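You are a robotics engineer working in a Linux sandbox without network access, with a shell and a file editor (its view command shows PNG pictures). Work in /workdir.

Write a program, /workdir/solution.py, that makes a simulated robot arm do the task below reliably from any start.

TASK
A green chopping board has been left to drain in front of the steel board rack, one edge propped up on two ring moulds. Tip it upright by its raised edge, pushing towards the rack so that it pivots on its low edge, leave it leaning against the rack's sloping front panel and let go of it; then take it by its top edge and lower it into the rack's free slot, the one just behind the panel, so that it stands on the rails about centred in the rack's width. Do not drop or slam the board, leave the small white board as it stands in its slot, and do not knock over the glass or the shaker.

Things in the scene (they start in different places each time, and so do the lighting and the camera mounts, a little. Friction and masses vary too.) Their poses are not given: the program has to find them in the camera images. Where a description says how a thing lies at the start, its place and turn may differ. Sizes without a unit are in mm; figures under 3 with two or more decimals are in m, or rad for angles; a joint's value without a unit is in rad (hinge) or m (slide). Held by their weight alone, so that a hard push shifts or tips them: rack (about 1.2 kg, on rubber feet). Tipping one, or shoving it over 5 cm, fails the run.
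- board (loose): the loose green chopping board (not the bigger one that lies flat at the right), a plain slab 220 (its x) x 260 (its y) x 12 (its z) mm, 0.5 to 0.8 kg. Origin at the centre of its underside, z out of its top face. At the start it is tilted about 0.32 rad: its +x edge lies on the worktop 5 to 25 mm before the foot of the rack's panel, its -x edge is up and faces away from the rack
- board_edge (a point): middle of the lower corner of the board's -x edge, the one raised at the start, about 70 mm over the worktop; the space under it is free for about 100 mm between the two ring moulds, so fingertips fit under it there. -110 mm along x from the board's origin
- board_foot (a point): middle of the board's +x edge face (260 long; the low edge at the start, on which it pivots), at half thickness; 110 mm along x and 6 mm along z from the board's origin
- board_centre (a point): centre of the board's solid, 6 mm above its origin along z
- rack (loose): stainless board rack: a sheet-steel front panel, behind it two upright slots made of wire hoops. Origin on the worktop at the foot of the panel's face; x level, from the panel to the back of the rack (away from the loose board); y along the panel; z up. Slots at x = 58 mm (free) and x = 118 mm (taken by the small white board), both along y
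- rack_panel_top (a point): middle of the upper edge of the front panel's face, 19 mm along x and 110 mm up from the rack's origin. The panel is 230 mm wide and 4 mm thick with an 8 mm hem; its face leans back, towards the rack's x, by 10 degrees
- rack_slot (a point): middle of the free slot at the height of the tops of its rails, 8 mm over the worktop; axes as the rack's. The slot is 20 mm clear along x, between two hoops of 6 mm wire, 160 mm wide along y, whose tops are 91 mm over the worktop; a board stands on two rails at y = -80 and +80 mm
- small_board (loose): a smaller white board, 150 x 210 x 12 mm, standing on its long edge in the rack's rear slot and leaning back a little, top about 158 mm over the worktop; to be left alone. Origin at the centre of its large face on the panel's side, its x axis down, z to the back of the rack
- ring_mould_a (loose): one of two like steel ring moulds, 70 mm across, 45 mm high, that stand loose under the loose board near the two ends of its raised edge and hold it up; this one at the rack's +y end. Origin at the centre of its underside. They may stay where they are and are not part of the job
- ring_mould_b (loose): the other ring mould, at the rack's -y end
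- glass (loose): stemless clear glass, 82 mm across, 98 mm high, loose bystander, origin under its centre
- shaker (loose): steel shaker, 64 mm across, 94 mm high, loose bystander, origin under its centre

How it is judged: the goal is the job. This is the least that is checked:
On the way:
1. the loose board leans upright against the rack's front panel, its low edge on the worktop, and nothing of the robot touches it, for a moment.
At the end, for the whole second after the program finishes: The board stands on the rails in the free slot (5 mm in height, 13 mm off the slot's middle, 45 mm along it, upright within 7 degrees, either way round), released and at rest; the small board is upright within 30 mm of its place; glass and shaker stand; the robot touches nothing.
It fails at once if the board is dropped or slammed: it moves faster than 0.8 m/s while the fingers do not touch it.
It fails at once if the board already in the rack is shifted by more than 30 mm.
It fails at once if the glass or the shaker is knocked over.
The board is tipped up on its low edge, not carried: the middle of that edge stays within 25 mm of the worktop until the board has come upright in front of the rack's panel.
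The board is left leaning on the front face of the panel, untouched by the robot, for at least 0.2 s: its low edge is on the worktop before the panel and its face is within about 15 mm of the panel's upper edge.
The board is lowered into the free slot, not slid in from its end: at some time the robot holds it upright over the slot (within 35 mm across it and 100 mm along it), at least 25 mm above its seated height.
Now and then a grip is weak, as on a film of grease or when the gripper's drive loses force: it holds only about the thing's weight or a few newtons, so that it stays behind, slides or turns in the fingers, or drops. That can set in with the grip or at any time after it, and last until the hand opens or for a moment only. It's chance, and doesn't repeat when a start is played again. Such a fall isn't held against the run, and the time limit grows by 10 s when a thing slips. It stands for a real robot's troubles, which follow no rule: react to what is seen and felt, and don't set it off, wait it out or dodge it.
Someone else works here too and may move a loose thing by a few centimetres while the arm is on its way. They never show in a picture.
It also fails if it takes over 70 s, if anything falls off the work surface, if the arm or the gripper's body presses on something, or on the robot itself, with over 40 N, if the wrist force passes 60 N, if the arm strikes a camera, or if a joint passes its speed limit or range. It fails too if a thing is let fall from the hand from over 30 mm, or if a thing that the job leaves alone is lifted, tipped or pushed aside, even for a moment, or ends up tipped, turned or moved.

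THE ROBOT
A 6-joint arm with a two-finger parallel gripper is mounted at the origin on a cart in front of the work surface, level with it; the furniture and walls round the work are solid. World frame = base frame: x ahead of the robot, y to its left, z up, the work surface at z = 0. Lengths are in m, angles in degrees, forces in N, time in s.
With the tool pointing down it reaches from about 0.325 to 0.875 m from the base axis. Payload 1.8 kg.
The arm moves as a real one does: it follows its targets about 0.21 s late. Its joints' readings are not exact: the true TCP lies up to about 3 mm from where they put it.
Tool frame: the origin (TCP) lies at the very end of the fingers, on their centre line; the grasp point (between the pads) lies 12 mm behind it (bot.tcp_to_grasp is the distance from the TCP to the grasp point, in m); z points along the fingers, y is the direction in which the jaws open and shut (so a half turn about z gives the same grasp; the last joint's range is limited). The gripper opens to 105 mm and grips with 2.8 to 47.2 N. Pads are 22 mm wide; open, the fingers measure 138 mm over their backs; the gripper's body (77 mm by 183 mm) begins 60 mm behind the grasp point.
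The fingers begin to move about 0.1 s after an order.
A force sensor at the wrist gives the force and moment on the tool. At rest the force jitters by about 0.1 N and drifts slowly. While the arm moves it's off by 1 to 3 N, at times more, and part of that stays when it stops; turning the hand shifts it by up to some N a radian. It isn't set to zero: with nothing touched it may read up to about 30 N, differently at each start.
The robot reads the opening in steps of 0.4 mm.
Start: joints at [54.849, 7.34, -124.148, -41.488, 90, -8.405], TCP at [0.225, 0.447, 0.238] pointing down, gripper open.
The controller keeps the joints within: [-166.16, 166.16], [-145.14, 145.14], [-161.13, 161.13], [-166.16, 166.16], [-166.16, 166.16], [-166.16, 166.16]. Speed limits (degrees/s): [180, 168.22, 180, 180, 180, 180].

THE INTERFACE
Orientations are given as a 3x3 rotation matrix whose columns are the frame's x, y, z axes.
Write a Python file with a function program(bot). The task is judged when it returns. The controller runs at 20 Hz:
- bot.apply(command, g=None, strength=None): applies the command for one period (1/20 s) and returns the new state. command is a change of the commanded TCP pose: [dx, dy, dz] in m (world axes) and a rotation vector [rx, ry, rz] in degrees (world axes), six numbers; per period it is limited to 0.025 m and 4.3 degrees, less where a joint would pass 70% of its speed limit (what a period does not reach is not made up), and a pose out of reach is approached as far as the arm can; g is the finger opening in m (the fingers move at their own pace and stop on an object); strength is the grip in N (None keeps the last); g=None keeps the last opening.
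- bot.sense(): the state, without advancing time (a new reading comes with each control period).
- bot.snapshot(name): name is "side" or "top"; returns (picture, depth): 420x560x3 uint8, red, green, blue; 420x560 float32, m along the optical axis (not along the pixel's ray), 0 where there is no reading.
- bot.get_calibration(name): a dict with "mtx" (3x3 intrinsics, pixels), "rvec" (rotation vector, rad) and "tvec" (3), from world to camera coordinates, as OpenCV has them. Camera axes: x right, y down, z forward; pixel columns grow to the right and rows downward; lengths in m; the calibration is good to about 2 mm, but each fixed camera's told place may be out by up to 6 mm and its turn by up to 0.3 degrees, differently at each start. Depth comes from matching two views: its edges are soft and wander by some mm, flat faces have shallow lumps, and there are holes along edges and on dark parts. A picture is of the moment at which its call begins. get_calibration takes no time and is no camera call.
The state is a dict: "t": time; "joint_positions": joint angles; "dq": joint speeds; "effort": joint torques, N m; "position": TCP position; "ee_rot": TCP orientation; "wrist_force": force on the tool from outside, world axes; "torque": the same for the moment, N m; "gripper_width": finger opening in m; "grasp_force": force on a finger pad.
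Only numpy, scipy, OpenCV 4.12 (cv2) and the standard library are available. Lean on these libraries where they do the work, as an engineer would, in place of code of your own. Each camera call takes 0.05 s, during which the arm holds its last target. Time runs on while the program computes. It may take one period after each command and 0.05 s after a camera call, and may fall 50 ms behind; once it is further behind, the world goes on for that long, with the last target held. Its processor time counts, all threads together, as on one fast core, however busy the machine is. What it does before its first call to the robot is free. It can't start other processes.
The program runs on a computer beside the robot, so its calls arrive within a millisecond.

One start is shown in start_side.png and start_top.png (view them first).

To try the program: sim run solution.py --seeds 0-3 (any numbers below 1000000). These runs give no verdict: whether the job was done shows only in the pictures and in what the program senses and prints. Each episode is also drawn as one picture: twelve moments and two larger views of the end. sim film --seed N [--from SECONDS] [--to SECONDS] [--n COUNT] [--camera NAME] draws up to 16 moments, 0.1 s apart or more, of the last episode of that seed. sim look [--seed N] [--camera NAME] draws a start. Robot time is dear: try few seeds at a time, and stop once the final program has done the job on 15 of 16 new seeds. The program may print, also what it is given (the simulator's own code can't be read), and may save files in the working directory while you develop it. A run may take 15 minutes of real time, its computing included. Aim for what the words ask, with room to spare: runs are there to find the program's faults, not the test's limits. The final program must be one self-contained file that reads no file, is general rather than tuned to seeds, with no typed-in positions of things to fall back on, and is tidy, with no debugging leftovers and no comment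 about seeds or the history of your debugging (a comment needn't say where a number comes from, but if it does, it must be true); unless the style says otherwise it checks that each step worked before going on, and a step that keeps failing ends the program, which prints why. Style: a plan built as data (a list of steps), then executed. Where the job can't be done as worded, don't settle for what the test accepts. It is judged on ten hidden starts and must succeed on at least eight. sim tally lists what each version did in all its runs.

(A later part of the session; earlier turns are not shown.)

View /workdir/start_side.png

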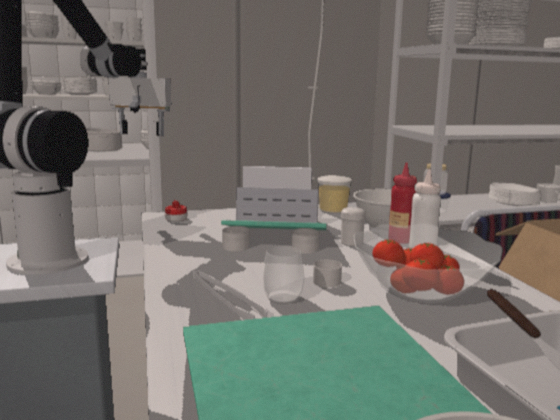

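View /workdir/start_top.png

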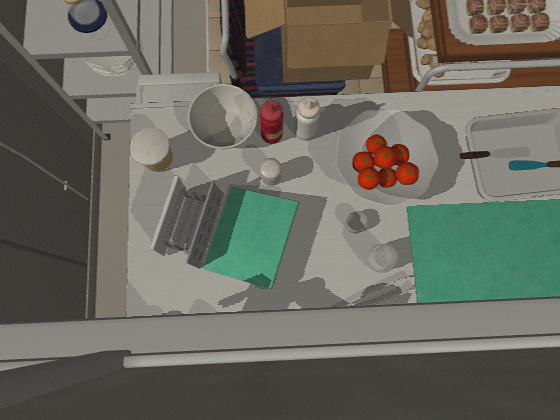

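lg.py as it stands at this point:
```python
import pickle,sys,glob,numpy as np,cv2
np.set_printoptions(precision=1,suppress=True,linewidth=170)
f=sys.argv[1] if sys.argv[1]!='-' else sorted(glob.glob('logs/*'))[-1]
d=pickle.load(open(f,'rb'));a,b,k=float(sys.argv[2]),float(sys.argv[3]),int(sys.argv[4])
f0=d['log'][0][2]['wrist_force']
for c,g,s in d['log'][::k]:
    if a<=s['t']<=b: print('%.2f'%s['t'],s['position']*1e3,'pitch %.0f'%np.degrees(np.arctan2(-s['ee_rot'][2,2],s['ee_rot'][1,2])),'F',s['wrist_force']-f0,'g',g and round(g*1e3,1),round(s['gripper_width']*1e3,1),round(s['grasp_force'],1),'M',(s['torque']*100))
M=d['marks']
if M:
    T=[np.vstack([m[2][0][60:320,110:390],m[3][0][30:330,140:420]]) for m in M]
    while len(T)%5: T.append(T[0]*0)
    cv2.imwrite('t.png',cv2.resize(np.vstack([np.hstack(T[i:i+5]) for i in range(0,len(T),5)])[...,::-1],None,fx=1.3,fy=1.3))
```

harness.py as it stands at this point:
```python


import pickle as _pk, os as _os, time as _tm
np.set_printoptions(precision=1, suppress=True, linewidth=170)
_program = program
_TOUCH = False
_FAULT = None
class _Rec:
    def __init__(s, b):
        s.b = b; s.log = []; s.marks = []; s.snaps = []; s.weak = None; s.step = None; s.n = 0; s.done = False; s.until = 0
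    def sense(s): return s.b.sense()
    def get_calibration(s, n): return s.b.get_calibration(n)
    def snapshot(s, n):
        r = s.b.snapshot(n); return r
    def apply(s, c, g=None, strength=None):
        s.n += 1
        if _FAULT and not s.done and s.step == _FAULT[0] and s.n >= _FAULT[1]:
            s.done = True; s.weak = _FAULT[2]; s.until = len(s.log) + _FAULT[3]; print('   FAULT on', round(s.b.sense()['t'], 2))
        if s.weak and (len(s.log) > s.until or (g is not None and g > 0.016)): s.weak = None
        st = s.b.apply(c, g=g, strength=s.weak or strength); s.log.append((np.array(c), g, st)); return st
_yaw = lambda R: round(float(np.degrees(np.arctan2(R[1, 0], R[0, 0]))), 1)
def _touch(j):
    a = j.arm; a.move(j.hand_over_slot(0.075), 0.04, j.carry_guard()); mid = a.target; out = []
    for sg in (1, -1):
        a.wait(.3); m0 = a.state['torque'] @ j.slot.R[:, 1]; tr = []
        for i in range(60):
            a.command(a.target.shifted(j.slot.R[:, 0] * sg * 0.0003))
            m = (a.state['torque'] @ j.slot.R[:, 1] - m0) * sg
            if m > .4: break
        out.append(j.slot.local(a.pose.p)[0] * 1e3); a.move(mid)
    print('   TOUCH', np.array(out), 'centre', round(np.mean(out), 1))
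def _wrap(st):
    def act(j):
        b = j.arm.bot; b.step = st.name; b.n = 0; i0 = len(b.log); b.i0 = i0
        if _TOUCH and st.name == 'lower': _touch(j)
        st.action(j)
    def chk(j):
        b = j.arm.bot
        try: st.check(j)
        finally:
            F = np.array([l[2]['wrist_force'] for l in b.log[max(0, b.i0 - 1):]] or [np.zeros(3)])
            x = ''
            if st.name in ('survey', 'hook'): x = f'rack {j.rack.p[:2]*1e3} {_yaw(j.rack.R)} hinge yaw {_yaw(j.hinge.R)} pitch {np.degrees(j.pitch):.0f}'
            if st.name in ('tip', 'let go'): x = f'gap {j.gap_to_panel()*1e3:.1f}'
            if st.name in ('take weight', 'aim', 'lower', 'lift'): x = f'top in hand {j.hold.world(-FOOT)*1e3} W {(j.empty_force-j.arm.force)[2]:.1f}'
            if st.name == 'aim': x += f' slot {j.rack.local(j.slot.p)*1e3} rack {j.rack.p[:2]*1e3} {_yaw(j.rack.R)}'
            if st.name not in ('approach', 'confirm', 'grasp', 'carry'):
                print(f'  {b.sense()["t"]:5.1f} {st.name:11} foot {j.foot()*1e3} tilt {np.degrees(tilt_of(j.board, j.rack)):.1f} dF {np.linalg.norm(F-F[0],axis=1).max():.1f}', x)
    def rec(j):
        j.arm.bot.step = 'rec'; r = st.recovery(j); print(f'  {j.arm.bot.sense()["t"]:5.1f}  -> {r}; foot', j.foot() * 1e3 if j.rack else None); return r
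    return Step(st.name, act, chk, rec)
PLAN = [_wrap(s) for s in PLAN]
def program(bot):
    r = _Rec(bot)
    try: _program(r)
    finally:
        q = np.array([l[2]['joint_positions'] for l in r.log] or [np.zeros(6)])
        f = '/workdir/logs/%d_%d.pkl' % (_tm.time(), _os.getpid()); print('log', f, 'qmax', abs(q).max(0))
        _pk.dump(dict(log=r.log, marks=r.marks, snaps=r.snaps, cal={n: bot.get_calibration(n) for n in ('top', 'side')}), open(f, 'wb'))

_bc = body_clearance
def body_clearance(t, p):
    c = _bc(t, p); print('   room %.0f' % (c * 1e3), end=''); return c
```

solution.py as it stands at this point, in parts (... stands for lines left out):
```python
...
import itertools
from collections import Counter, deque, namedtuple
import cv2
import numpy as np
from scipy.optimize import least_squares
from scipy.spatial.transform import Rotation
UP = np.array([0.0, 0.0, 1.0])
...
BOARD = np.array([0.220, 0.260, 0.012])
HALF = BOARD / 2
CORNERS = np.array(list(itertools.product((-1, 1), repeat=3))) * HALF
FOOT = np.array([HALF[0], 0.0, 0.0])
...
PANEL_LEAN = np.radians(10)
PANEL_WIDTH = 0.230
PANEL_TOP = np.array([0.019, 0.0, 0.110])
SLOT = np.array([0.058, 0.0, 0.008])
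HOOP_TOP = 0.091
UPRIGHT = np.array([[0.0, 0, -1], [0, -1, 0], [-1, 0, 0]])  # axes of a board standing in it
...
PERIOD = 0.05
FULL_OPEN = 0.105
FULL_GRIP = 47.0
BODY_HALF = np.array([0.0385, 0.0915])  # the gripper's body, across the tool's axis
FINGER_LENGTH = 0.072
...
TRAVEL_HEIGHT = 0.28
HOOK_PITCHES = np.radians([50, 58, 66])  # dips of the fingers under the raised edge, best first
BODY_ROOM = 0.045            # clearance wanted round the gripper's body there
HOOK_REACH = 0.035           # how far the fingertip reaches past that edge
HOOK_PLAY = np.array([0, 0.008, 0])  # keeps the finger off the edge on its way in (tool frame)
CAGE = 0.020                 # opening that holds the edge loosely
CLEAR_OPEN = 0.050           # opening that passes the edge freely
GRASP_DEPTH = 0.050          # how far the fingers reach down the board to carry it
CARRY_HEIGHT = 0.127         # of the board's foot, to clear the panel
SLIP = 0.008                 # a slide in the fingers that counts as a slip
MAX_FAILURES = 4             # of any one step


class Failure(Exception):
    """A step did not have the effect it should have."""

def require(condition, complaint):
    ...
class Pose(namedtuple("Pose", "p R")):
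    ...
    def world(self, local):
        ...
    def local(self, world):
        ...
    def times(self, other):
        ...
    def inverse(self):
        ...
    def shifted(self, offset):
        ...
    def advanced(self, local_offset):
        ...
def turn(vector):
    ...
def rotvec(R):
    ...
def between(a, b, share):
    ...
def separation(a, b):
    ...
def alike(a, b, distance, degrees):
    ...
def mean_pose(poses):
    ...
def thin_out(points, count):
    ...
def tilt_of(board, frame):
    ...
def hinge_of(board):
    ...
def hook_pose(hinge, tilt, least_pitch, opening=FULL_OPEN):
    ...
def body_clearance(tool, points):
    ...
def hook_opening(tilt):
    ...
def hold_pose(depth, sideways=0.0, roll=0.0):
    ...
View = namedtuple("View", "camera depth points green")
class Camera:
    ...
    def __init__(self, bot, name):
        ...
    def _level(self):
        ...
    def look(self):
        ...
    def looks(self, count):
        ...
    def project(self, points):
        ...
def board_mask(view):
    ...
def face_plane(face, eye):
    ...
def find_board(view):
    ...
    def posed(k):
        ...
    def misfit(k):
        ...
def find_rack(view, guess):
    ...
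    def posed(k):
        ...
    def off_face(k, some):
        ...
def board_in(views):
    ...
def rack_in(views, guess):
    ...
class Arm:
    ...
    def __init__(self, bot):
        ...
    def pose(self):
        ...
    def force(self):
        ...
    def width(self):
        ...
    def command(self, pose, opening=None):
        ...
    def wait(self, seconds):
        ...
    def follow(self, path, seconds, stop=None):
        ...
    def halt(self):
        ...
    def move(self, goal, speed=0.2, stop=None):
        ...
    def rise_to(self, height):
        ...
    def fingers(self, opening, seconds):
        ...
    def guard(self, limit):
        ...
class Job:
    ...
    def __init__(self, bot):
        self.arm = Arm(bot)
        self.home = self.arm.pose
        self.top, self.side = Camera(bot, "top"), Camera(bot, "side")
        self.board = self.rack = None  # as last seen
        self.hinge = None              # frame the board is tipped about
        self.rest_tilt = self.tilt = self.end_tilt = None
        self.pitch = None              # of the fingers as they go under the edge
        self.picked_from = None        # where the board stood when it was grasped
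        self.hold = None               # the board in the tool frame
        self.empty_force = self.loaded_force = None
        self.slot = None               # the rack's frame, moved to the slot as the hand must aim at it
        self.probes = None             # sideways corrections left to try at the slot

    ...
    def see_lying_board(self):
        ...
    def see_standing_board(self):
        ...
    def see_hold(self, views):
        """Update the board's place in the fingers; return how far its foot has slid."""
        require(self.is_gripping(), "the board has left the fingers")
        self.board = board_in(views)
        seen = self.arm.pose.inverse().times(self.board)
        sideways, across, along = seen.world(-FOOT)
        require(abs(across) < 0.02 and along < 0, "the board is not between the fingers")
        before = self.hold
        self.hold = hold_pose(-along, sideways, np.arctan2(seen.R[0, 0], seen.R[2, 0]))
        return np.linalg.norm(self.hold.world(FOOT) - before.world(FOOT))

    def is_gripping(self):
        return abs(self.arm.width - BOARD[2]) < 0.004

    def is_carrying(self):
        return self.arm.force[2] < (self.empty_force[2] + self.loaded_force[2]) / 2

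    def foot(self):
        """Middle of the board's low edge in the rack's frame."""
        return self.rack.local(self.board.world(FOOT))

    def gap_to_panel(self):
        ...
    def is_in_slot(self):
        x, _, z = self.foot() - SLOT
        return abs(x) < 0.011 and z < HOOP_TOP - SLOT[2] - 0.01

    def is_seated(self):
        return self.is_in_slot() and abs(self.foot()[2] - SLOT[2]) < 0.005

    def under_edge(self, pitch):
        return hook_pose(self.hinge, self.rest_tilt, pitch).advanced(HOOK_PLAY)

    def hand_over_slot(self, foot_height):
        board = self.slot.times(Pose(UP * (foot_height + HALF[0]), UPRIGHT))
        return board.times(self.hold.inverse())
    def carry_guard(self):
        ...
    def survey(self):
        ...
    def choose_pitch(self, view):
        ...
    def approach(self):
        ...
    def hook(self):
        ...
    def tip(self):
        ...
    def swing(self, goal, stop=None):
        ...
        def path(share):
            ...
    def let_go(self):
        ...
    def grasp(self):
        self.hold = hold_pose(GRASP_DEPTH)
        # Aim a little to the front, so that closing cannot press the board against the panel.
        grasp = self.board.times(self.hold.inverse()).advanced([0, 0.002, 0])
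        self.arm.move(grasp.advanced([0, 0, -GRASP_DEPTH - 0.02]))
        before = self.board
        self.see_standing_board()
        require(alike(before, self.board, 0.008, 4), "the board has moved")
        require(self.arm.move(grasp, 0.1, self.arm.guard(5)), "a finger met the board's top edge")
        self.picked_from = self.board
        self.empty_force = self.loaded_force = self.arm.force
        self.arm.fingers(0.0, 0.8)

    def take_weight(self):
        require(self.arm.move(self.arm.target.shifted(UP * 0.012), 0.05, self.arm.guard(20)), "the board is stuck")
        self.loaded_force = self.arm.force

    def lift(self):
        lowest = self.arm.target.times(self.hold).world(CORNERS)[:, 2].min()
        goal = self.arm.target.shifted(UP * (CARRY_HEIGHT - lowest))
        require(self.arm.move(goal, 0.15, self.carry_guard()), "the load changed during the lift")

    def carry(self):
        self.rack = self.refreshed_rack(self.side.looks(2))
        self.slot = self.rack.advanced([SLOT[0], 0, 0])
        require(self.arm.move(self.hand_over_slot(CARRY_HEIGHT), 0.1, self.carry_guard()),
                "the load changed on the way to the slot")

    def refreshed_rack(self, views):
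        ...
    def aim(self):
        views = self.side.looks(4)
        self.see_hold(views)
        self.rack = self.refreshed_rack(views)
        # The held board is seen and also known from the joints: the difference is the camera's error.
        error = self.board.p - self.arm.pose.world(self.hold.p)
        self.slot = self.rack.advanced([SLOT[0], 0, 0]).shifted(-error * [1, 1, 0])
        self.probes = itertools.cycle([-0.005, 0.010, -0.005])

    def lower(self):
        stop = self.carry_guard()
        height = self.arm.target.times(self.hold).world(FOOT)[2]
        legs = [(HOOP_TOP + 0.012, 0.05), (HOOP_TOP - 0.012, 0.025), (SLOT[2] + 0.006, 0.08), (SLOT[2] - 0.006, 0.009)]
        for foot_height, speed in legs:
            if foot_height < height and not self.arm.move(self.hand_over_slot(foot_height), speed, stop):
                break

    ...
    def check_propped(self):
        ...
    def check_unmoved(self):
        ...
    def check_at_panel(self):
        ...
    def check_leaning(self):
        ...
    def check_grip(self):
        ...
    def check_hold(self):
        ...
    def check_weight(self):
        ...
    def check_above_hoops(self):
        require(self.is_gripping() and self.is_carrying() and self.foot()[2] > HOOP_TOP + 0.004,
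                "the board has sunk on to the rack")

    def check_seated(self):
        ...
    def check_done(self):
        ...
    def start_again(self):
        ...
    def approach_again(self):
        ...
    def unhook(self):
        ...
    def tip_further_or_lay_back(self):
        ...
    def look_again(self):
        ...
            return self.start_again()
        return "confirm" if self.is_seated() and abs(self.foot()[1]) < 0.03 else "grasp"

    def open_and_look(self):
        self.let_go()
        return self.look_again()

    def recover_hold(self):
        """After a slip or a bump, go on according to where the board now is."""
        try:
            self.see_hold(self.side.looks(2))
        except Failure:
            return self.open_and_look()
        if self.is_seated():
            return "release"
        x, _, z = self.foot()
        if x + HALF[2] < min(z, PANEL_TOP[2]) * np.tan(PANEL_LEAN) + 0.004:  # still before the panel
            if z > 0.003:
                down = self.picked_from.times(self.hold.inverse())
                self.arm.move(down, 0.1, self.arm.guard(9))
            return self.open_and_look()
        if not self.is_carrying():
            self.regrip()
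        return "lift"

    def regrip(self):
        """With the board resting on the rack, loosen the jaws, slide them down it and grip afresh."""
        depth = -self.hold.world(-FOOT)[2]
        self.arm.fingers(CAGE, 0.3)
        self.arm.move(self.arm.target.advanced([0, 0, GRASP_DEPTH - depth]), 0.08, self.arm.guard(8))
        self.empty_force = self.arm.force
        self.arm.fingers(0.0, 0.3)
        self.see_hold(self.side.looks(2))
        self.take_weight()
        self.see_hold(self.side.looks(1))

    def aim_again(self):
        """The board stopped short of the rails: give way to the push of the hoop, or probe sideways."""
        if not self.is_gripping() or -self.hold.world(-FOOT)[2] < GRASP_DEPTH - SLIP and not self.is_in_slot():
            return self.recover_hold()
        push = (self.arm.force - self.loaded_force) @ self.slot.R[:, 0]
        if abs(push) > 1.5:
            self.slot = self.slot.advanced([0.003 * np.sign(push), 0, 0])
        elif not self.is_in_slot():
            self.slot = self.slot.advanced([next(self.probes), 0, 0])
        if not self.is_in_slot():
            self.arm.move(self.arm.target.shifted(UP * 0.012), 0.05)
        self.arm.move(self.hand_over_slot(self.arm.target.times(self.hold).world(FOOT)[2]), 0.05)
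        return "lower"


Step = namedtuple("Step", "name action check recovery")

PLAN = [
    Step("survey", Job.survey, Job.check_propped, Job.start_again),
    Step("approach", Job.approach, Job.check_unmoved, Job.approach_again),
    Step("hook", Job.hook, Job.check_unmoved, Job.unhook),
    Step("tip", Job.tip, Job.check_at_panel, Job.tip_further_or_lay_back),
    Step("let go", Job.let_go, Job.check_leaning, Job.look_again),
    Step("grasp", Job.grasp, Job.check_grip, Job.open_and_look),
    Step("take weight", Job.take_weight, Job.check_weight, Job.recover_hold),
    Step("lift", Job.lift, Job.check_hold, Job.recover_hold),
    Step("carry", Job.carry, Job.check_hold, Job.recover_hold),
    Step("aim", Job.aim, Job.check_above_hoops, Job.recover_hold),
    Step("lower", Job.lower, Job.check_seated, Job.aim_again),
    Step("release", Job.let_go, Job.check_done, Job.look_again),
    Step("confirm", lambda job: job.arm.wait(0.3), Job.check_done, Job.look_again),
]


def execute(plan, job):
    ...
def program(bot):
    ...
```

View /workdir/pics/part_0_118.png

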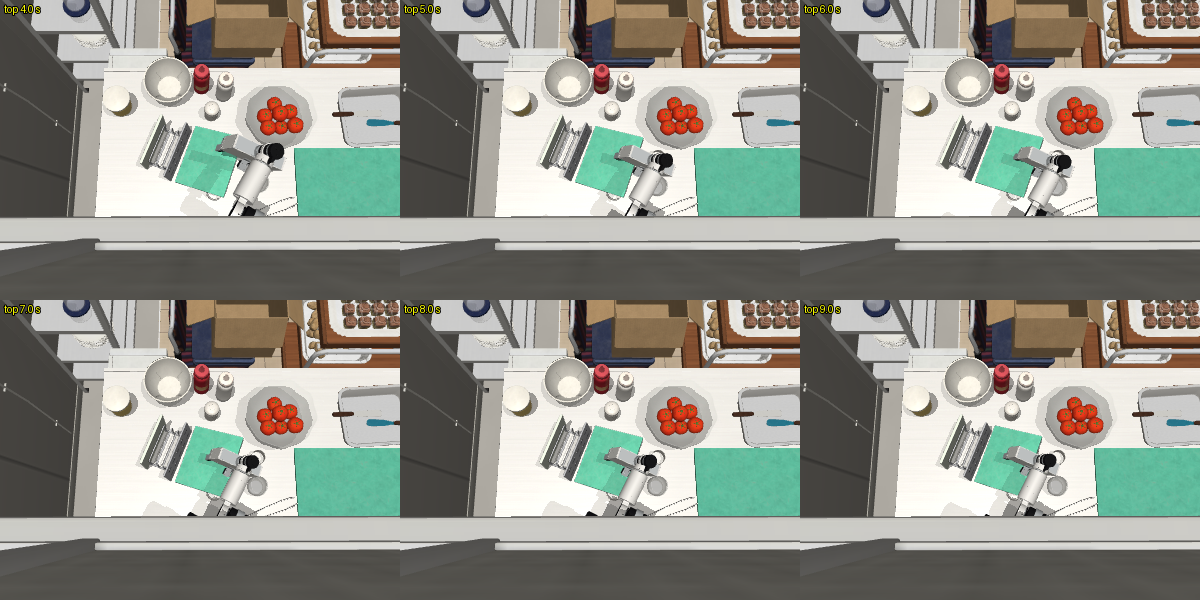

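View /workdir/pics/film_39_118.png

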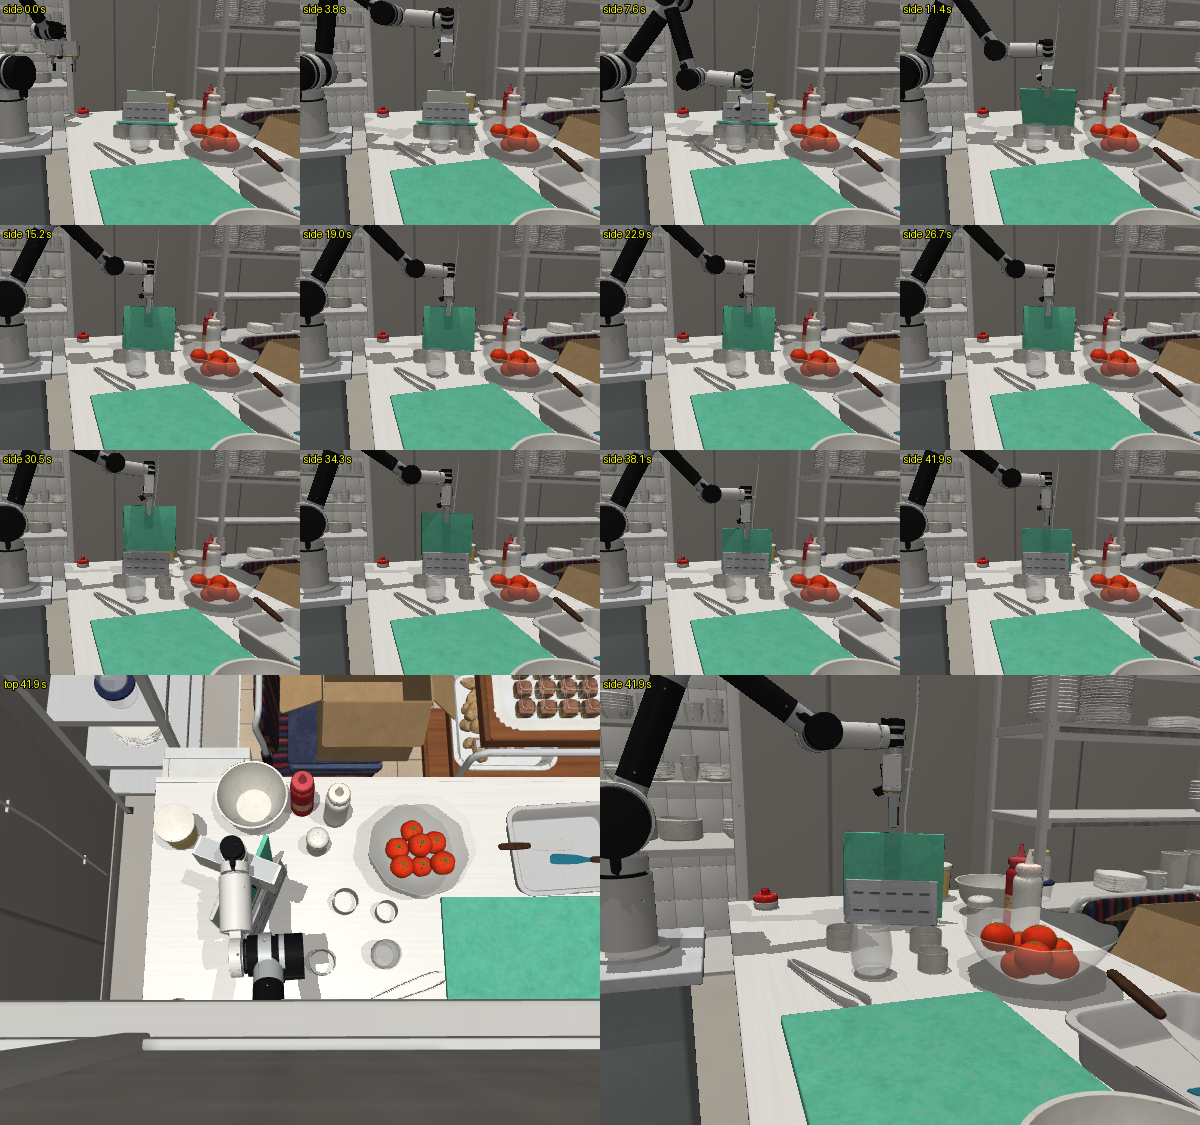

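```bash
cd /workdir; python3 - <<'E'
s=open('solution.py').read()
def r(a,b):
    global s
    assert a in s,a
    s=s.replace(a,b)
r("advanced([0, 0.002, 0])","advanced([0, 0.005, 0])")
r("along < 0, ","along < 0.005, ")
r("return abs(self.arm.width - BOARD[2]) < 0.004","return 0.008 < self.arm.width < 0.019")
r('''    def is_carrying(self):
        return self.arm.force[2] < (self.empty_force[2] + self.loaded_force[2]) / 2
''','''    def grasp_depth(self):
        return -self.hold.world(-FOOT)[2]

    def held_board(self):
        """Where the board is while it keeps its place in the fingers."""
        return self.arm.target.times(self.hold)
''')
r("        self.empty_force = self.loaded_force = None\n","        self.loaded_force = None       # wrist force with the board hanging free\n")
r("        self.empty_force = self.loaded_force = self.arm.force\n","")
r('''"the board is stuck")
        self.loaded_force = self.arm.force
''','''"the board is stuck")
''')
r('''        lowest = self.arm.target.times(self.hold).world(CORNERS)[:, 2].min()
        goal = self.arm.target.shifted(UP * (CARRY_HEIGHT - lowest))
        require(self.arm.move(goal, 0.15, self.carry_guard()), "the load changed during the lift")
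''','''        rise = self.height_needed() - self.held_board().world(CORNERS)[:, 2].min()
        if rise > 0.003:
            require(self.arm.move(self.arm.target.shifted(UP * rise), 0.15, self.carry_guard()),
                    "the load changed during the lift")
''')
r('''        require(self.arm.move(self.hand_over_slot(CARRY_HEIGHT), 0.1, self.carry_guard()),
                "the load changed on the way to the slot")
''','''        goal = self.hand_over_slot(self.held_board().world(FOOT)[2])
        require(self.arm.move(goal, 0.1, self.carry_guard()), "the load changed on the way to the slot")
''')
r('''    def under_edge(self''','''    def height_needed(self):
        """How high the foot must be to get from where it is to the slot."""
        past_panel = self.foot()[0] > PANEL_TOP[0] + 2 * BOARD[2]
        return HOOP_TOP + 0.014 if past_panel else PANEL_TOP[2] + 0.016

    def under_edge(self''')
r("CARRY_HEIGHT = 0.127         # of the board's foot, to clear the panel\n","")
r('''        self.see_hold(views)
        self.rack =''','''        require(self.see_hold(views) < SLIP, "the board slid in the fingers")
        self.rack =''')
r('''        self.probes = itertools''','''        self.loaded_force = self.arm.force
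        self.probes = itertools''')
r("height = self.arm.target.times(self.hold).world(FOOT)[2]","height = self.held_board().world(FOOT)[2]")
r('''        require(self.is_gripping() and self.is_carrying() and self.foot()[2] > HOOP_TOP + 0.004,
                "the board has sunk on to the rack")''','''        require(self.foot()[2] > HOOP_TOP + 0.004, "the board has sunk on to the rack")''')
i=s.index('    def recover_hold');j=s.index('Step = namedtuple')
s=s[:i]+'''    def recover_hold(self):
        """After a slip or a bump, go on according to where the board now is."""
        if not self.is_gripping():
            return self.open_and_look()
        self.see_hold(self.side.looks(2))
        if self.is_seated():
            return "release"
        x, _, z = self.foot()
        if x + HALF[2] < min(z, PANEL_TOP[2]) * np.tan(PANEL_LEAN) + 0.004:  # still before the panel
            if z > 0.003:
                self.put_back()
            return self.open_and_look()
        if self.grasp_depth() < GRASP_DEPTH - SLIP and self.rests_on_something():
            return self.regrip()
        return "lift"

    def put_back(self):
        rest = self.arm.force
        self.arm.move(self.picked_from.times(self.hold.inverse()), 0.1,
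                      lambda: self.arm.force[2] - rest[2] > 4 or not self.is_gripping())

    def rests_on_something(self):
        """Lower the hand a little and see whether the board comes with it."""
        height = self.board.p[2]
        self.arm.move(self.arm.target.shifted(-UP * 0.007), 0.02, self.arm.guard(8))
        if not self.is_gripping():
            return False
        self.see_hold(self.side.looks(2))
        return height - self.board.p[2] < 0.003

    def regrip(self):
        """With the board resting on the rack, loosen the jaws, slide them down it and grip afresh."""
        self.arm.fingers(CAGE, 0.2)
        self.arm.move(self.arm.target.advanced([0, 0, GRASP_DEPTH - self.grasp_depth()]), 0.08, self.arm.guard(8))
        self.arm.fingers(0.0, 0.3)
        if not self.is_gripping():
            return self.open_and_look()
        self.see_hold(self.side.looks(2))
        self.picked_from = self.board
        return "take weight"

    def aim_again(self):
        """The board stopped short of the rails: give way to the hoop's push, or probe sideways."""
        slipped = self.grasp_depth() < GRASP_DEPTH - SLIP
        if not self.is_gripping() or (slipped and not self.is_in_slot()):
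            return self.recover_hold()
        push = (self.arm.force - self.loaded_force) @ self.slot.R[:, 0]
        if abs(push) > 1.5:
            self.slot = self.slot.advanced([0.003 * np.sign(push), 0, 0])
        elif not self.is_in_slot():
            self.slot = self.slot.advanced([next(self.probes), 0, 0])
        if not self.is_in_slot():
            self.arm.move(self.arm.target.shifted(UP * 0.012), 0.05)
        self.arm.move(self.hand_over_slot(self.held_board().world(FOOT)[2]), 0.05)
        return "lower"


'''+s[j:]
open('solution.py','w').write(s)
h=open('harness.py').read()
h=h.replace(" W {(j.empty_force-j.arm.force)[2]:.1f}","")
h=h.replace("        st.action(j)\n","        st.action(j)\n        if st.name == 'aim' and _OFF: j.slot = j.slot.advanced([_OFF, 0, 0])\n").replace("_FAULT = None","_FAULT = None\n_OFF = 0")
h=h.replace("print('   room %.0f' % (c * 1e3), end=''); ","")
open('harness.py','w').write(h)
E
./mk "_FAULT=('lift',16,2.8,999)" d1.py; ./mk "_FAULT=('carry',8,2.8,999)" d2.py; ./mk "_FAULT=('carry',13,2.8,999)" d3.py; ./mk "_OFF=0.008" d4.py
sim run d1.py --seeds 118; sim run d2.py --seeds 5; sim run d3.py --seeds 102; sim run d4.py --seeds 3
```

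```text
seed 118: ran (60.7 s, 0.05 s of it while the program computed)
  peaks (forces smoothed over 0.04 s; joint_speed as a share of its limit): {'wrist_N': 10.24, 'joint_speed': 0.3}; upsets: ['glass was moved 15 mm at 4.6 s']
  printed:
        0.5 survey      foot [-12.  -14.8   6.1] tilt 17.9 dF 0.0 rack [598.2  54.2] 69.1 hinge yaw 70.4 pitch 66
        7.4 hook        foot [-12.2 -15.    5. ] tilt 18.4 dF 1.5 rack [598.2  54.4] 69.0 hinge yaw 70.3 pitch 66
       14.2 tip         foot [ -7.5 -15.5   0.1] tilt 100.6 dF 4.2 gap -0.3
       16.9 let go      foot [ -8.2 -15.5   0.2] tilt 100.9 dF 4.2 gap -0.3
       21.2 take weight foot [ -8.3 -14.6  10.9] tilt 101.1 dF 8.0 top in hand [  0.1   0.  -49.4]
       FAULT on 22.0
    Step 'lift' failed: the load changed during the lift. Recovering.
       25.7  -> grasp; foot [-13.5   5.5   0.3]
       30.4 take weight foot [-14.9   4.8   5.7] tilt 103.8 dF 7.4 top in hand [ -0.5   0.  -44. ]
    Step 'take weight' failed: the board stayed behind. Recovering.
       34.8  -> grasp; foot [-15.3   3.6   0.4]
       39.1 take weight foot [-17.4   5.9   0.2] tilt 104.3 dF 6.4 top in hand [ -1.2   0.  -38. ]
    Step 'take weight' failed: the board slid in the fingers. Recovering.
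       42.3  -> grasp; foot [-17.8   6.2   0.5]
       46.6 take weight foot [-18.1   7.4  11.1] tilt 105.6 dF 8.1 top in hand [ -0.1   0.  -49.1]
       48.2 lift        foot [-16.8   6.3 126.2] tilt 105.6 dF 1.7 top in hand [  0.    0.  -48.9]
       49.6 aim         foot [ 63.7  -1.2 128.6] tilt 90.0 dF 0.0 top in hand [ -0.3   0.  -47.8] slot [52.3 -0.   0. ] rack [597.8  54.5] 68.6
       56.4 lower       foot [57.  -1.2  7.4] tilt 90.4 dF 11.3 top in hand [ -0.5   0.  -48.6]
       59.0 release     foot [57.5 -0.4  8. ] tilt 90.5 dF 6.7 
    The board stands in the slot.
    log /workdir/logs/1799222180_1609.pkl qmax [ 54.8  41.4 138.1  70.1 113.9  29.8]
seed 118 drawn, picture: /workdir/pics/film_40_118.png
1 run
seed 5: ran (40.9 s, 0.05 s of it while the program computed)
  peaks (forces smoothed over 0.04 s; joint_speed as a share of its limit): {'wrist_N': 8.31, 'joint_speed': 0.25}
  printed:
        0.5 survey      foot [-10.9  -6.5   5.4] tilt 18.0 dF 0.0 rack [585.9 210.4] 70.9 hinge yaw 68.2 pitch 66
        7.2 hook        foot [-11.2  -7.3   5.1] tilt 18.3 dF 1.8 rack [585.1 210.6] 70.8 hinge yaw 68.1 pitch 66
       13.8 tip         foot [-7.9 -7.9  0.4] tilt 100.2 dF 4.1 gap 0.9
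       16.5 let go      foot [-7.7 -7.6  0.6] tilt 100.1 dF 1.6 gap 0.9
       20.9 take weight foot [-10.9  -8.   11.2] tilt 99.7 dF 6.9 top in hand [ -0.1   0.  -48.7]
       22.5 lift        foot [ -9.5  -8.7 126.9] tilt 99.6 dF 2.2 top in hand [  0.2   0.  -48.5]
       FAULT on 22.95
    Step 'carry' failed: the load changed on the way to the slot. Recovering.
       26.9  -> take weight; foot [ 18.1 -12.9 109.2]
       27.8 take weight foot [ 19.4 -15.  120.1] tilt 95.1 dF 9.8 top in hand [  3.7   0.  -52.5]
       28.6 lift        foot [ 20.6 -15.6 129. ] tilt 94.6 dF 0.7 top in hand [  3.7   0.  -52.4]
       29.9 aim         foot [ 60.4  -1.7 130. ] tilt 89.4 dF 0.0 top in hand [  3.    0.  -52.8] slot [56.2  0.   0. ] rack [585.6 210.7] 70.6
       36.5 lower       foot [58.8 -1.5  7.5] tilt 89.8 dF 11.0 top in hand [  2.9   0.  -52.7]
       39.2 release     foot [58.1 -1.6  7.3] tilt 90.3 dF 6.6 
    The board stands in the slot.
    log /workdir/logs/1799222259_1634.pkl qmax [ 54.8  44.6 136.2  92.2 113.8  39.8]
seed 5 drawn, picture: /workdir/pics/film_41_5.png
1 run
seed 102: ran (28.9 s)
  peaks (forces smoothed over 0.04 s; joint_speed as a share of its limit): {'wrist_N': 8.15, 'joint_speed': 0.31}; upsets: ['glass was moved 26 mm at 4.6 s']
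  printed:
        0.5 survey      foot [-9.6 -0.8  5.5] tilt 18.1 dF 0.0 rack [593.4  39.9] 70.1 hinge yaw 71.0 pitch 66
        7.4 hook        foot [-9.2 -1.2  4.9] tilt 18.4 dF 1.5 rack [593.1  39.9] 70.0 hinge yaw 70.9 pitch 66
       14.1 tip         foot [-5.1 -0.7 -0.3] tilt 99.5 dF 5.5 gap -0.4
       16.8 let go      foot [-5.3 -0.8  0.1] tilt 99.8 dF 1.8 gap -0.7
       21.1 take weight foot [-6.1  0.9 10.7] tilt 99.1 dF 8.4 top in hand [  1.2   0.  -49.1]
       22.8 lift        foot [ -6.9  -1.1 126.5] tilt 99.5 dF 1.3 top in hand [ -0.1   0.  -48. ]
       FAULT on 23.5
    Step 'carry' failed: the load changed on the way to the slot. Recovering.
       27.2  -> confirm; foot [ 55.7 -27.1   7. ]
    The board stands in the slot.
    log /workdir/logs/1799222309_1655.pkl qmax [ 54.8  40.1 138.9  70.1 113.8  22.6]
seed 102 drawn, picture: /workdir/pics/film_42_102.png
1 run
seed 3: ran (40.31 s, 0.06 s of it while the program computed)
  peaks (forces smoothed over 0.04 s; joint_speed as a share of its limit): {'wrist_N': 13.03, 'joint_speed': 0.29}; upsets: ['glass was moved 25 mm at 4.2 s']
  printed:
        0.5 survey      foot [-8.9 -5.2  5.7] tilt 18.0 dF 0.0 rack [618.5 121.3] 78.0 hinge yaw 76.5 pitch 58
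        7.2 hook        foot [-9.1 -4.9  5.6] tilt 18.1 dF 1.1 rack [618.8 121.3] 77.9 hinge yaw 76.5 pitch 58
       13.9 tip         foot [-6.2 -2.   0.9] tilt 100.2 dF 3.6 gap -0.6
       16.6 let go      foot [-5.8 -1.6  1. ] tilt 100.0 dF 1.8 gap -0.5
       21.1 take weight foot [-6.4 -0.9 12.5] tilt 99.2 dF 6.7 top in hand [ -0.4   0.  -49.9]
       22.6 lift        foot [ -7.4  -1.8 126.2] tilt 99.7 dF 1.4 top in hand [  0.    0.  -49.4]
       24.1 aim         foot [ 59.6  -2.5 130.9] tilt 89.6 dF 0.0 top in hand [ -0.3   0.  -50.1] slot [63.3  0.   0. ] rack [618.9 121.2] 78.4
       26.7 lower       foot [67.4 -0.2 91.9] tilt 90.0 dF 19.0 top in hand [  0.8   0.  -49.5]
    Step 'lower' failed: the board has not reached the rails. Recovering.
       28.3  -> lower; foot [67.4 -0.2 91.9]
       31.8 lower       foot [62.4 -1.  72.1] tilt 90.1 dF 3.8 top in hand [ -0.5   0.  -50. ]
    Step 'lower' failed: the board has not reached the rails. Recovering.
       32.5  -> lower; foot [62.4 -1.  72.1]
       36.0 lower       foot [62.1 -1.8  8.7] tilt 89.3 dF 14.9 top in hand [ -0.1   0.  -49.4]
       38.6 release     foot [61.8  1.2  9.1] tilt 89.7 dF 10.8 
    The board stands in the slot.
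    log /workdir/logs/1799222379_1674.pkl qmax [ 54.9  42.3 135.6  65.4 121.8  23.5]
seed 3 drawn, picture: /workdir/pics/film_43_3.png
1 run
```

```bash
cd /workdir; python3 lg.py logs/*1609.pkl 21.8 23 2;echo; python3 lg.py logs/*1609.pkl 28.6 31.5 2;echo;  python3 lg.py logs/*1609.pkl 37.6 39.3 2; echo; python3 lg.py logs/*1655.pkl 23.3 25 1; sim film --seed 102 --from 23.3 --to 27 --n 12 --camera side
```

```text
21.85 [620.1  67.1 213.7] pitch 100 F [ 0.4  0.5 -7.6] g None 11.8 46.9 M [26.  -8.2  5.4]
21.95 [620.1  67.1 227.6] pitch 100 F [ 0.9  1.1 -7.9] g None 11.8 46.9 M [25.  -8.7  5.4]
22.05 [620.7  67.2 242.8] pitch 100 F [ 0.5 -1.1 -4.7] g None 12.2 2.8 M [ 4.5 -4.8  3.2]
22.15 [621.3  67.2 258.1] pitch 100 F [-0.2 -1.  -0.9] g None 9.9 0.0 M [-12.3   1.1   5. ]
22.25 [622.3  67.2 272.8] pitch 100 F [-0.5 -0.1  1.4] g None 1.1 0.0 M [-11.    4.9   4.1]
22.35 [622.7  67.2 276.2] pitch 100 F [-0.1 -0.5 -1.2] g None 0.4 0.0 M [-10.4   8.1   4. ]
22.45 [623.9  67.3 273.5] pitch 100 F [ 0.7 -0.3  0. ] g None 0.4 0.0 M [-11.6   3.7   4.4]
22.55 [622.7  67.2 266.2] pitch 100 F [ 0.  -0.6  0.6] g None 0.4 0.0 M [-11.4   5.7   4.6]
22.65 [622.1  67.2 261.8] pitch 100 F [ 0.2 -0.6  0.4] g None 0.4 0.0 M [-8.9  3.   4.9]
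22.75 [622.   67.2 260.4] pitch 100 F [ 0.  -0.2  0.2] g 2.5 0.4 0.0 M [-9.5  3.1  4.8]
22.85 [621.9  67.2 260.1] pitch 100 F [ 0.  -0.4  0.3] g 8.1 1.9 0.0 M [-9.5  2.9  3.8]
22.95 [621.8  67.1 259.8] pitch 100 F [-0.  -0.5  0.2] g 16.1 6.5 0.0 M [-10.9   2.6   4.8]

28.65 [601.4  77.5 168. ] pitch 103 F [ 0.1 -0.4  0.4] g 38.5 46.7 0.0 M [-8.6  2.2  3.6]
28.75 [601.4  77.5 168. ] pitch 103 F [ 0.1 -0.4  0.3] g 29.8 40.7 0.0 M [-9.7  3.2  3.3]
28.85 [601.3  77.5 167.5] pitch 103 F [ 0.3 -0.4  0.4] g 20.4 32.7 0.0 M [-9.   2.2  4.8]
28.95 [601.2  77.5 167.1] pitch 103 F [ 0.3 -0.3  0.2] g 11.6 23.6 0.0 M [-8.5  2.1  4.7]
29.05 [601.2  77.5 167.1] pitch 103 F [ 0.4 -0.4  0.2] g 4.6 14.4 0.0 M [-7.7  5.3  5. ]
29.15 [601.2  77.4 167.1] pitch 103 F [ 0.5 -0.  -0.3] g 0.6 11.8 47.0 M [-1.7 -4.  13.3]
29.25 [601.2  77.4 167.1] pitch 103 F [ 0.7 -0.1 -0.4] g 0.0 11.8 47.0 M [-0.2 -3.5 13.5]
29.35 [601.2  77.4 167.1] pitch 103 F [ 0.8 -0.2 -0.4] g 0.0 11.8 47.0 M [-1.7 -2.4 11.9]
29.45 [601.2  77.4 167.1] pitch 103 F [ 0.7 -0.  -0.3] g 0.0 11.8 47.0 M [ 0.2 -1.5 13.4]
29.55 [601.2  77.4 167.1] pitch 103 F [ 0.8 -0.  -0.2] g 0.0 11.8 47.0 M [-1.5 -2.6 14.2]
29.65 [601.2  77.4 167.1] pitch 103 F [ 0.8 -0.1 -0.3] g None 11.8 47.0 M [-1.3 -3.7 13.6]
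29.75 [601.2  77.4 167.1] pitch 103 F [ 0.7 -0.1 -0.3] g None 11.8 47.0 M [-0.7 -5.1 13.8]
29.85 [601.2  77.4 167.1] pitch 103 F [ 0.8 -0.  -0.3] g None 11.8 47.0 M [-1.  -3.7 11.7]
29.95 [600.7  77.3 167.1] pitch 103 F [ 6.  -0.3  2.6] g None 11.8 47.0 M [-12.3 -91.6  34.1]
30.05 [597.3  77.1 167.5] pitch 103 F [ 0.5  0.4 -6.5] g None 11.8 47.0 M [ 42.6 -17.7   5.4]
30.15 [597.4  77.1 171.6] pitch 103 F [-0.8  0.2 -6.7] g None 11.8 47.0 M [ 46.9 -10.    5. ]
30.25 [599.   77.3 175.5] pitch 103 F [ 0.6  0.1 -7.3] g None 11.8 47.0 M [ 39.8 -16.6   3.9]
30.35 [600.   77.3 177.4] pitch 103 F [ 0.4 -0.1 -7.5] g None 11.8 47.0 M [ 36.7 -14.7   2.9]
30.60 [600.8  77.4 178.7] pitch 103 F [ 0.1 -0.1 -7.7] g None 11.8 47.0 M [ 36.7 -12.6   3.3]
30.70 [601.   77.4 179.1] pitch 103 F [ 0.2 -0.3 -7.8] g None 11.8 47.0 M [ 38.  -11.    5.1]
30.80 [601.6  77.5 179.6] pitch 103 F [-0.  -0.5 -7.7] g None 11.8 47.0 M [38.2 -9.2  5.9]
30.90 [602.9  77.6 180.6] pitch 103 F [-0.1 -0.3 -6.9] g None 11.8 47.0 M [ 35.7 -10.7   3.5]
31.00 [603.7  77.8 178.6] pitch 103 F [ 0.5 -0.6 -7.2] g None 11.8 47.0 M [ 28.7 -16.3   5.2]
31.10 [603.3  77.8 174.6] pitch 103 F [ 0.1 -2.2 -6.7] g None 11.8 47.0 M [-8.8 14.  25.9]
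31.20 [603.2  78.7 172.7] pitch 103 F [-0.2 -5.7 -4.2] g None 11.8 47.2 M [-106.    37.5   62.4]
31.30 [603.3  79.3 172.6] pitch 103 F [-0.7 -9.9 -3. ] g None 11.8 47.3 M [-213.7   59.2   62.9]
31.40 [603.3  79.3 172.6] pitch 103 F [ -0.8 -10.1  -3.1] g None 11.8 47.3 M [-212.1   58.2   64.7]
31.50 [603.3  79.2 172.6] pitch 103 F [-1.6 -8.5 -3.2] g None 11.8 47.3 M [-179.2   74.8   59. ]

37.60 [602.9  77.9 166.7] pitch 104 F [ 0.3 -0.3  0.3] g 15.9 28.1 0.0 M [-6.9  0.5  3.8]
37.70 [602.9  77.9 166.5] pitch 104 F [ 0.1 -0.1  0.3] g 7.8 18.6 0.0 M [-7.2  3.1  3.1]
37.80 [602.9  77.8 166.5] pitch 104 F [-0.5 -1.4  1.2] g 2.2 11.8 47.0 M [-33.6  19.4  18.8]
37.90 [602.9  77.8 166.5] pitch 104 F [-0.7 -1.7  0.6] g 0.0 11.8 47.0 M [-30.7  18.7  19.3]
38.00 [602.9  77.8 166.5] pitch 104 F [-0.4 -1.6  0.4] g 0.0 11.8 44.6 M [-24.5  12.9  22.6]
38.10 [602.9  77.8 166.5] pitch 104 F [-0.5 -1.6  0.6] g 0.0 11.8 44.5 M [-26.4  14.5  22.6]
38.20 [602.9  77.8 166.5] pitch 104 F [-0.4 -1.5  0.5] g 0.0 11.8 44.5 M [-25.   15.6  23. ]
38.30 [602.9  77.8 166.5] pitch 104 F [-0.5 -1.6  0.5] g 0.0 11.8 44.5 M [-24.6  13.8  22.9]
38.40 [602.9  77.8 166.5] pitch 104 F [-0.3 -1.6  0.5] g None 11.8 44.5 M [-25.4  13.8  22.8]
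38.50 [602.9  77.8 166.5] pitch 104 F [-0.5 -1.7  0.6] g None 11.8 44.5 M [-25.7  14.5  22.5]
38.60 [602.9  77.8 166.5] pitch 104 F [ 0.  -1.4  1.1] g None 11.8 44.5 M [-25.   5.  24.]
38.70 [600.8  77.7 166.5] pitch 104 F [ 2.1  0.2 -4.3] g None 11.8 44.5 M [ 28.6 -43.    7.6]
38.80 [598.8  77.6 168.9] pitch 104 F [ 0.8  1.2 -5.1] g None 11.8 44.5 M [ 66.8 -23.    4.4]
38.90 [600.6  77.8 174.1] pitch 104 F [ 0.4  1.6 -4.2] g None 11.8 44.5 M [ 60.5 -15.1  10.7]
39.00 [601.7  77.8 176.9] pitch 104 F [ 0.3  0.9 -4.1] g None 11.8 44.5 M [ 56.1 -11.2  10.3]
39.10 [602.1  77.9 177.6] pitch 104 F [-0.   0.8 -4.7] g None 11.8 44.5 M [56.2 -9.  10.3]

23.30 [603.3  67.7 298.4] pitch 97 F [ 1.1  0.4 -7.3] g None 11.8 47.0 M [ 22.1 -17.   -0. ]
23.35 [605.2  71.3 299.8] pitch 96 F [ 0.9  0.3 -8.1] g None 11.8 47.0 M [ 16.7 -16.6  -0.4]
23.40 [606.9  75.  301.1] pitch 95 F [ 0.3 -0.2 -6.9] g None 11.8 47.0 M [15.7 -6.1 -0.9]
23.45 [608.6  78.7 302.5] pitch 94 F [ 0.9  0.4 -8. ] g None 11.8 47.0 M [15.  -8.2 -1.8]
23.50 [610.4  82.2 304. ] pitch 93 F [ 0.6  0.4 -6.6] g None 11.8 47.0 M [12.7 -9.1 -2.4]
23.55 [612.3  85.2 305.9] pitch 92 F [ 0.3  0.2 -3.4] g None 12.2 2.8 M [10.9 -5.8 -4.1]
23.60 [613.7  87.6 307.2] pitch 91 F [ 0.2  0.2 -4. ] g None 12.2 2.8 M [ 9.5 -3.8  1. ]
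23.65 [614.7  89.3 307.8] pitch 91 F [-0.7  0.6 -1.9] g None 11.4 0.0 M [-1.5  7.3 -0.5]
23.70 [615.8  90.5 308. ] pitch 91 F [-0.   0.4 -0.2] g None 3.8 0.0 M [-1.8 -3.3 -1.1]
23.75 [616.2  91.  307.3] pitch 90 F [ 0.1  0.5 -0.5] g None 1.5 0.0 M [-0.9 -2.3 -1. ]
23.80 [616.2  91.  307.1] pitch 90 F [-0.  -0.  -0.4] g None 0.4 0.0 M [-1.8 -0.9 -1.8]
23.85 [616.1  91.  307. ] pitch 90 F [-0.   0.  -0.4] g None 0.4 0.0 M [-4.6 -0.6 -1.7]
23.90 [616.2  90.7 307.1] pitch 91 F [-0.   0.2  0.1] g None 0.4 0.0 M [-2.5 -0.8 -1.5]
23.95 [616.2  90.2 307.1] pitch 91 F [ 0.3 -0.1 -0.1] g None 0.4 0.0 M [-2.3 -1.4 -1.5]
24.00 [616.2  89.9 307.1] pitch 91 F [ 0.3  0.  -0.3] g None 0.4 0.0 M [-1.3 -0.9 -0.9]
24.05 [616.2  89.7 307.1] pitch 91 F [ 0.1  0.1 -0.3] g None 0.4 0.0 M [-1.3 -0.1 -2.4]
24.10 [616.2  89.5 307.1] pitch 91 F [ 0.1  0.3 -0.2] g None 0.4 0.0 M [-0.9 -0.1 -2.1]
24.15 [616.2  89.4 307.1] pitch 91 F [ 0.2  0.3 -0.2] g 0.9 0.4 0.0 M [-1.4  0.5 -1.4]
24.20 [616.1  89.3 307. ] pitch 91 F [0.  0.2 0.3] g 2.5 0.4 0.0 M [-1.3 -1.2 -0.9]
24.25 [615.7  89.3 306.6] pitch 91 F [0.3 0.3 0.1] g 5.0 0.8 0.0 M [-0.7 -0.9 -0.3]
24.30 [615.5  89.2 306.4] pitch 91 F [ 0.2  0.4 -0. ] g 8.1 1.9 0.0 M [-2.2 -1.9 -1.5]
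24.35 [615.4  89.2 306.3] pitch 91 F [ 0.3  0.3 -0.2] g 11.9 3.8 0.0 M [-0.5 -2.1 -0.5]
24.40 [615.3  89.2 306.3] pitch 91 F [ 0.1  0.4 -0.4] g 16.1 6.5 0.0 M [-1.5 -0.8 -0.1]
24.45 [615.2  89.1 306.7] pitch 91 F [0.4 0.5 0.1] g 20.6 9.9 0.0 M [-1.1 -1.9 -2.5]
24.50 [615.1  89.1 307.2] pitch 91 F [ 0.4  0.3 -0.1] g 25.2 13.7 0.0 M [-1.4 -2.2 -1.6]
24.55 [615.1  89.1 307.6] pitch 91 F [0.2 0.2 0. ] g 29.8 17.9 0.0 M [-1.7 -0.1 -2.1]
24.60 [615.   89.1 308. ] pitch 91 F [0.1 0.1 0.1] g 34.3 22.4 0.0 M [-1.4 -0.2 -1.7]
24.65 [615.   89.1 308.1] pitch 91 F [ 0.2  0.3 -0.1] g 38.5 27.0 0.0 M [-2.  -0.8 -2.2]
24.70 [614.9  89.1 308.2] pitch 91 F [0.3 0.  0. ] g 42.2 31.5 0.0 M [-2.  -1.2 -2.2]
24.75 [614.9  89.1 308.2] pitch 91 F [ 0.3  0.1 -0. ] g 45.4 35.7 0.0 M [-0.4 -0.7 -1.5]
24.80 [614.9  89.1 308.2] pitch 91 F [ 0.3  0.  -0.1] g 47.9 39.9 0.0 M [-1.9 -0.9 -3.2]
24.85 [614.9  89.1 308.1] pitch 91 F [ 0.4  0.2 -0.2] g 49.4 43.3 0.0 M [-2.8 -1.2 -4.4]
24.90 [614.9  89.1 308.2] pitch 91 F [0.2 0.2 0. ] g 50.0 46.4 0.0 M [-0.9 -1.6 -1.6]
24.95 [614.9  89.1 308.2] pitch 91 F [ 0.2  0.1 -0.1] g 50.0 48.3 0.0 M [-1.  -1.5 -1.6]
25.00 [614.9  89.1 308.1] pitch 91 F [ 0.3  0.2 -0.1] g 50.0 49.4 0.0 M [-2.2 -1.9 -1.6]
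picture: /workdir/pics/part_2_102.png
```

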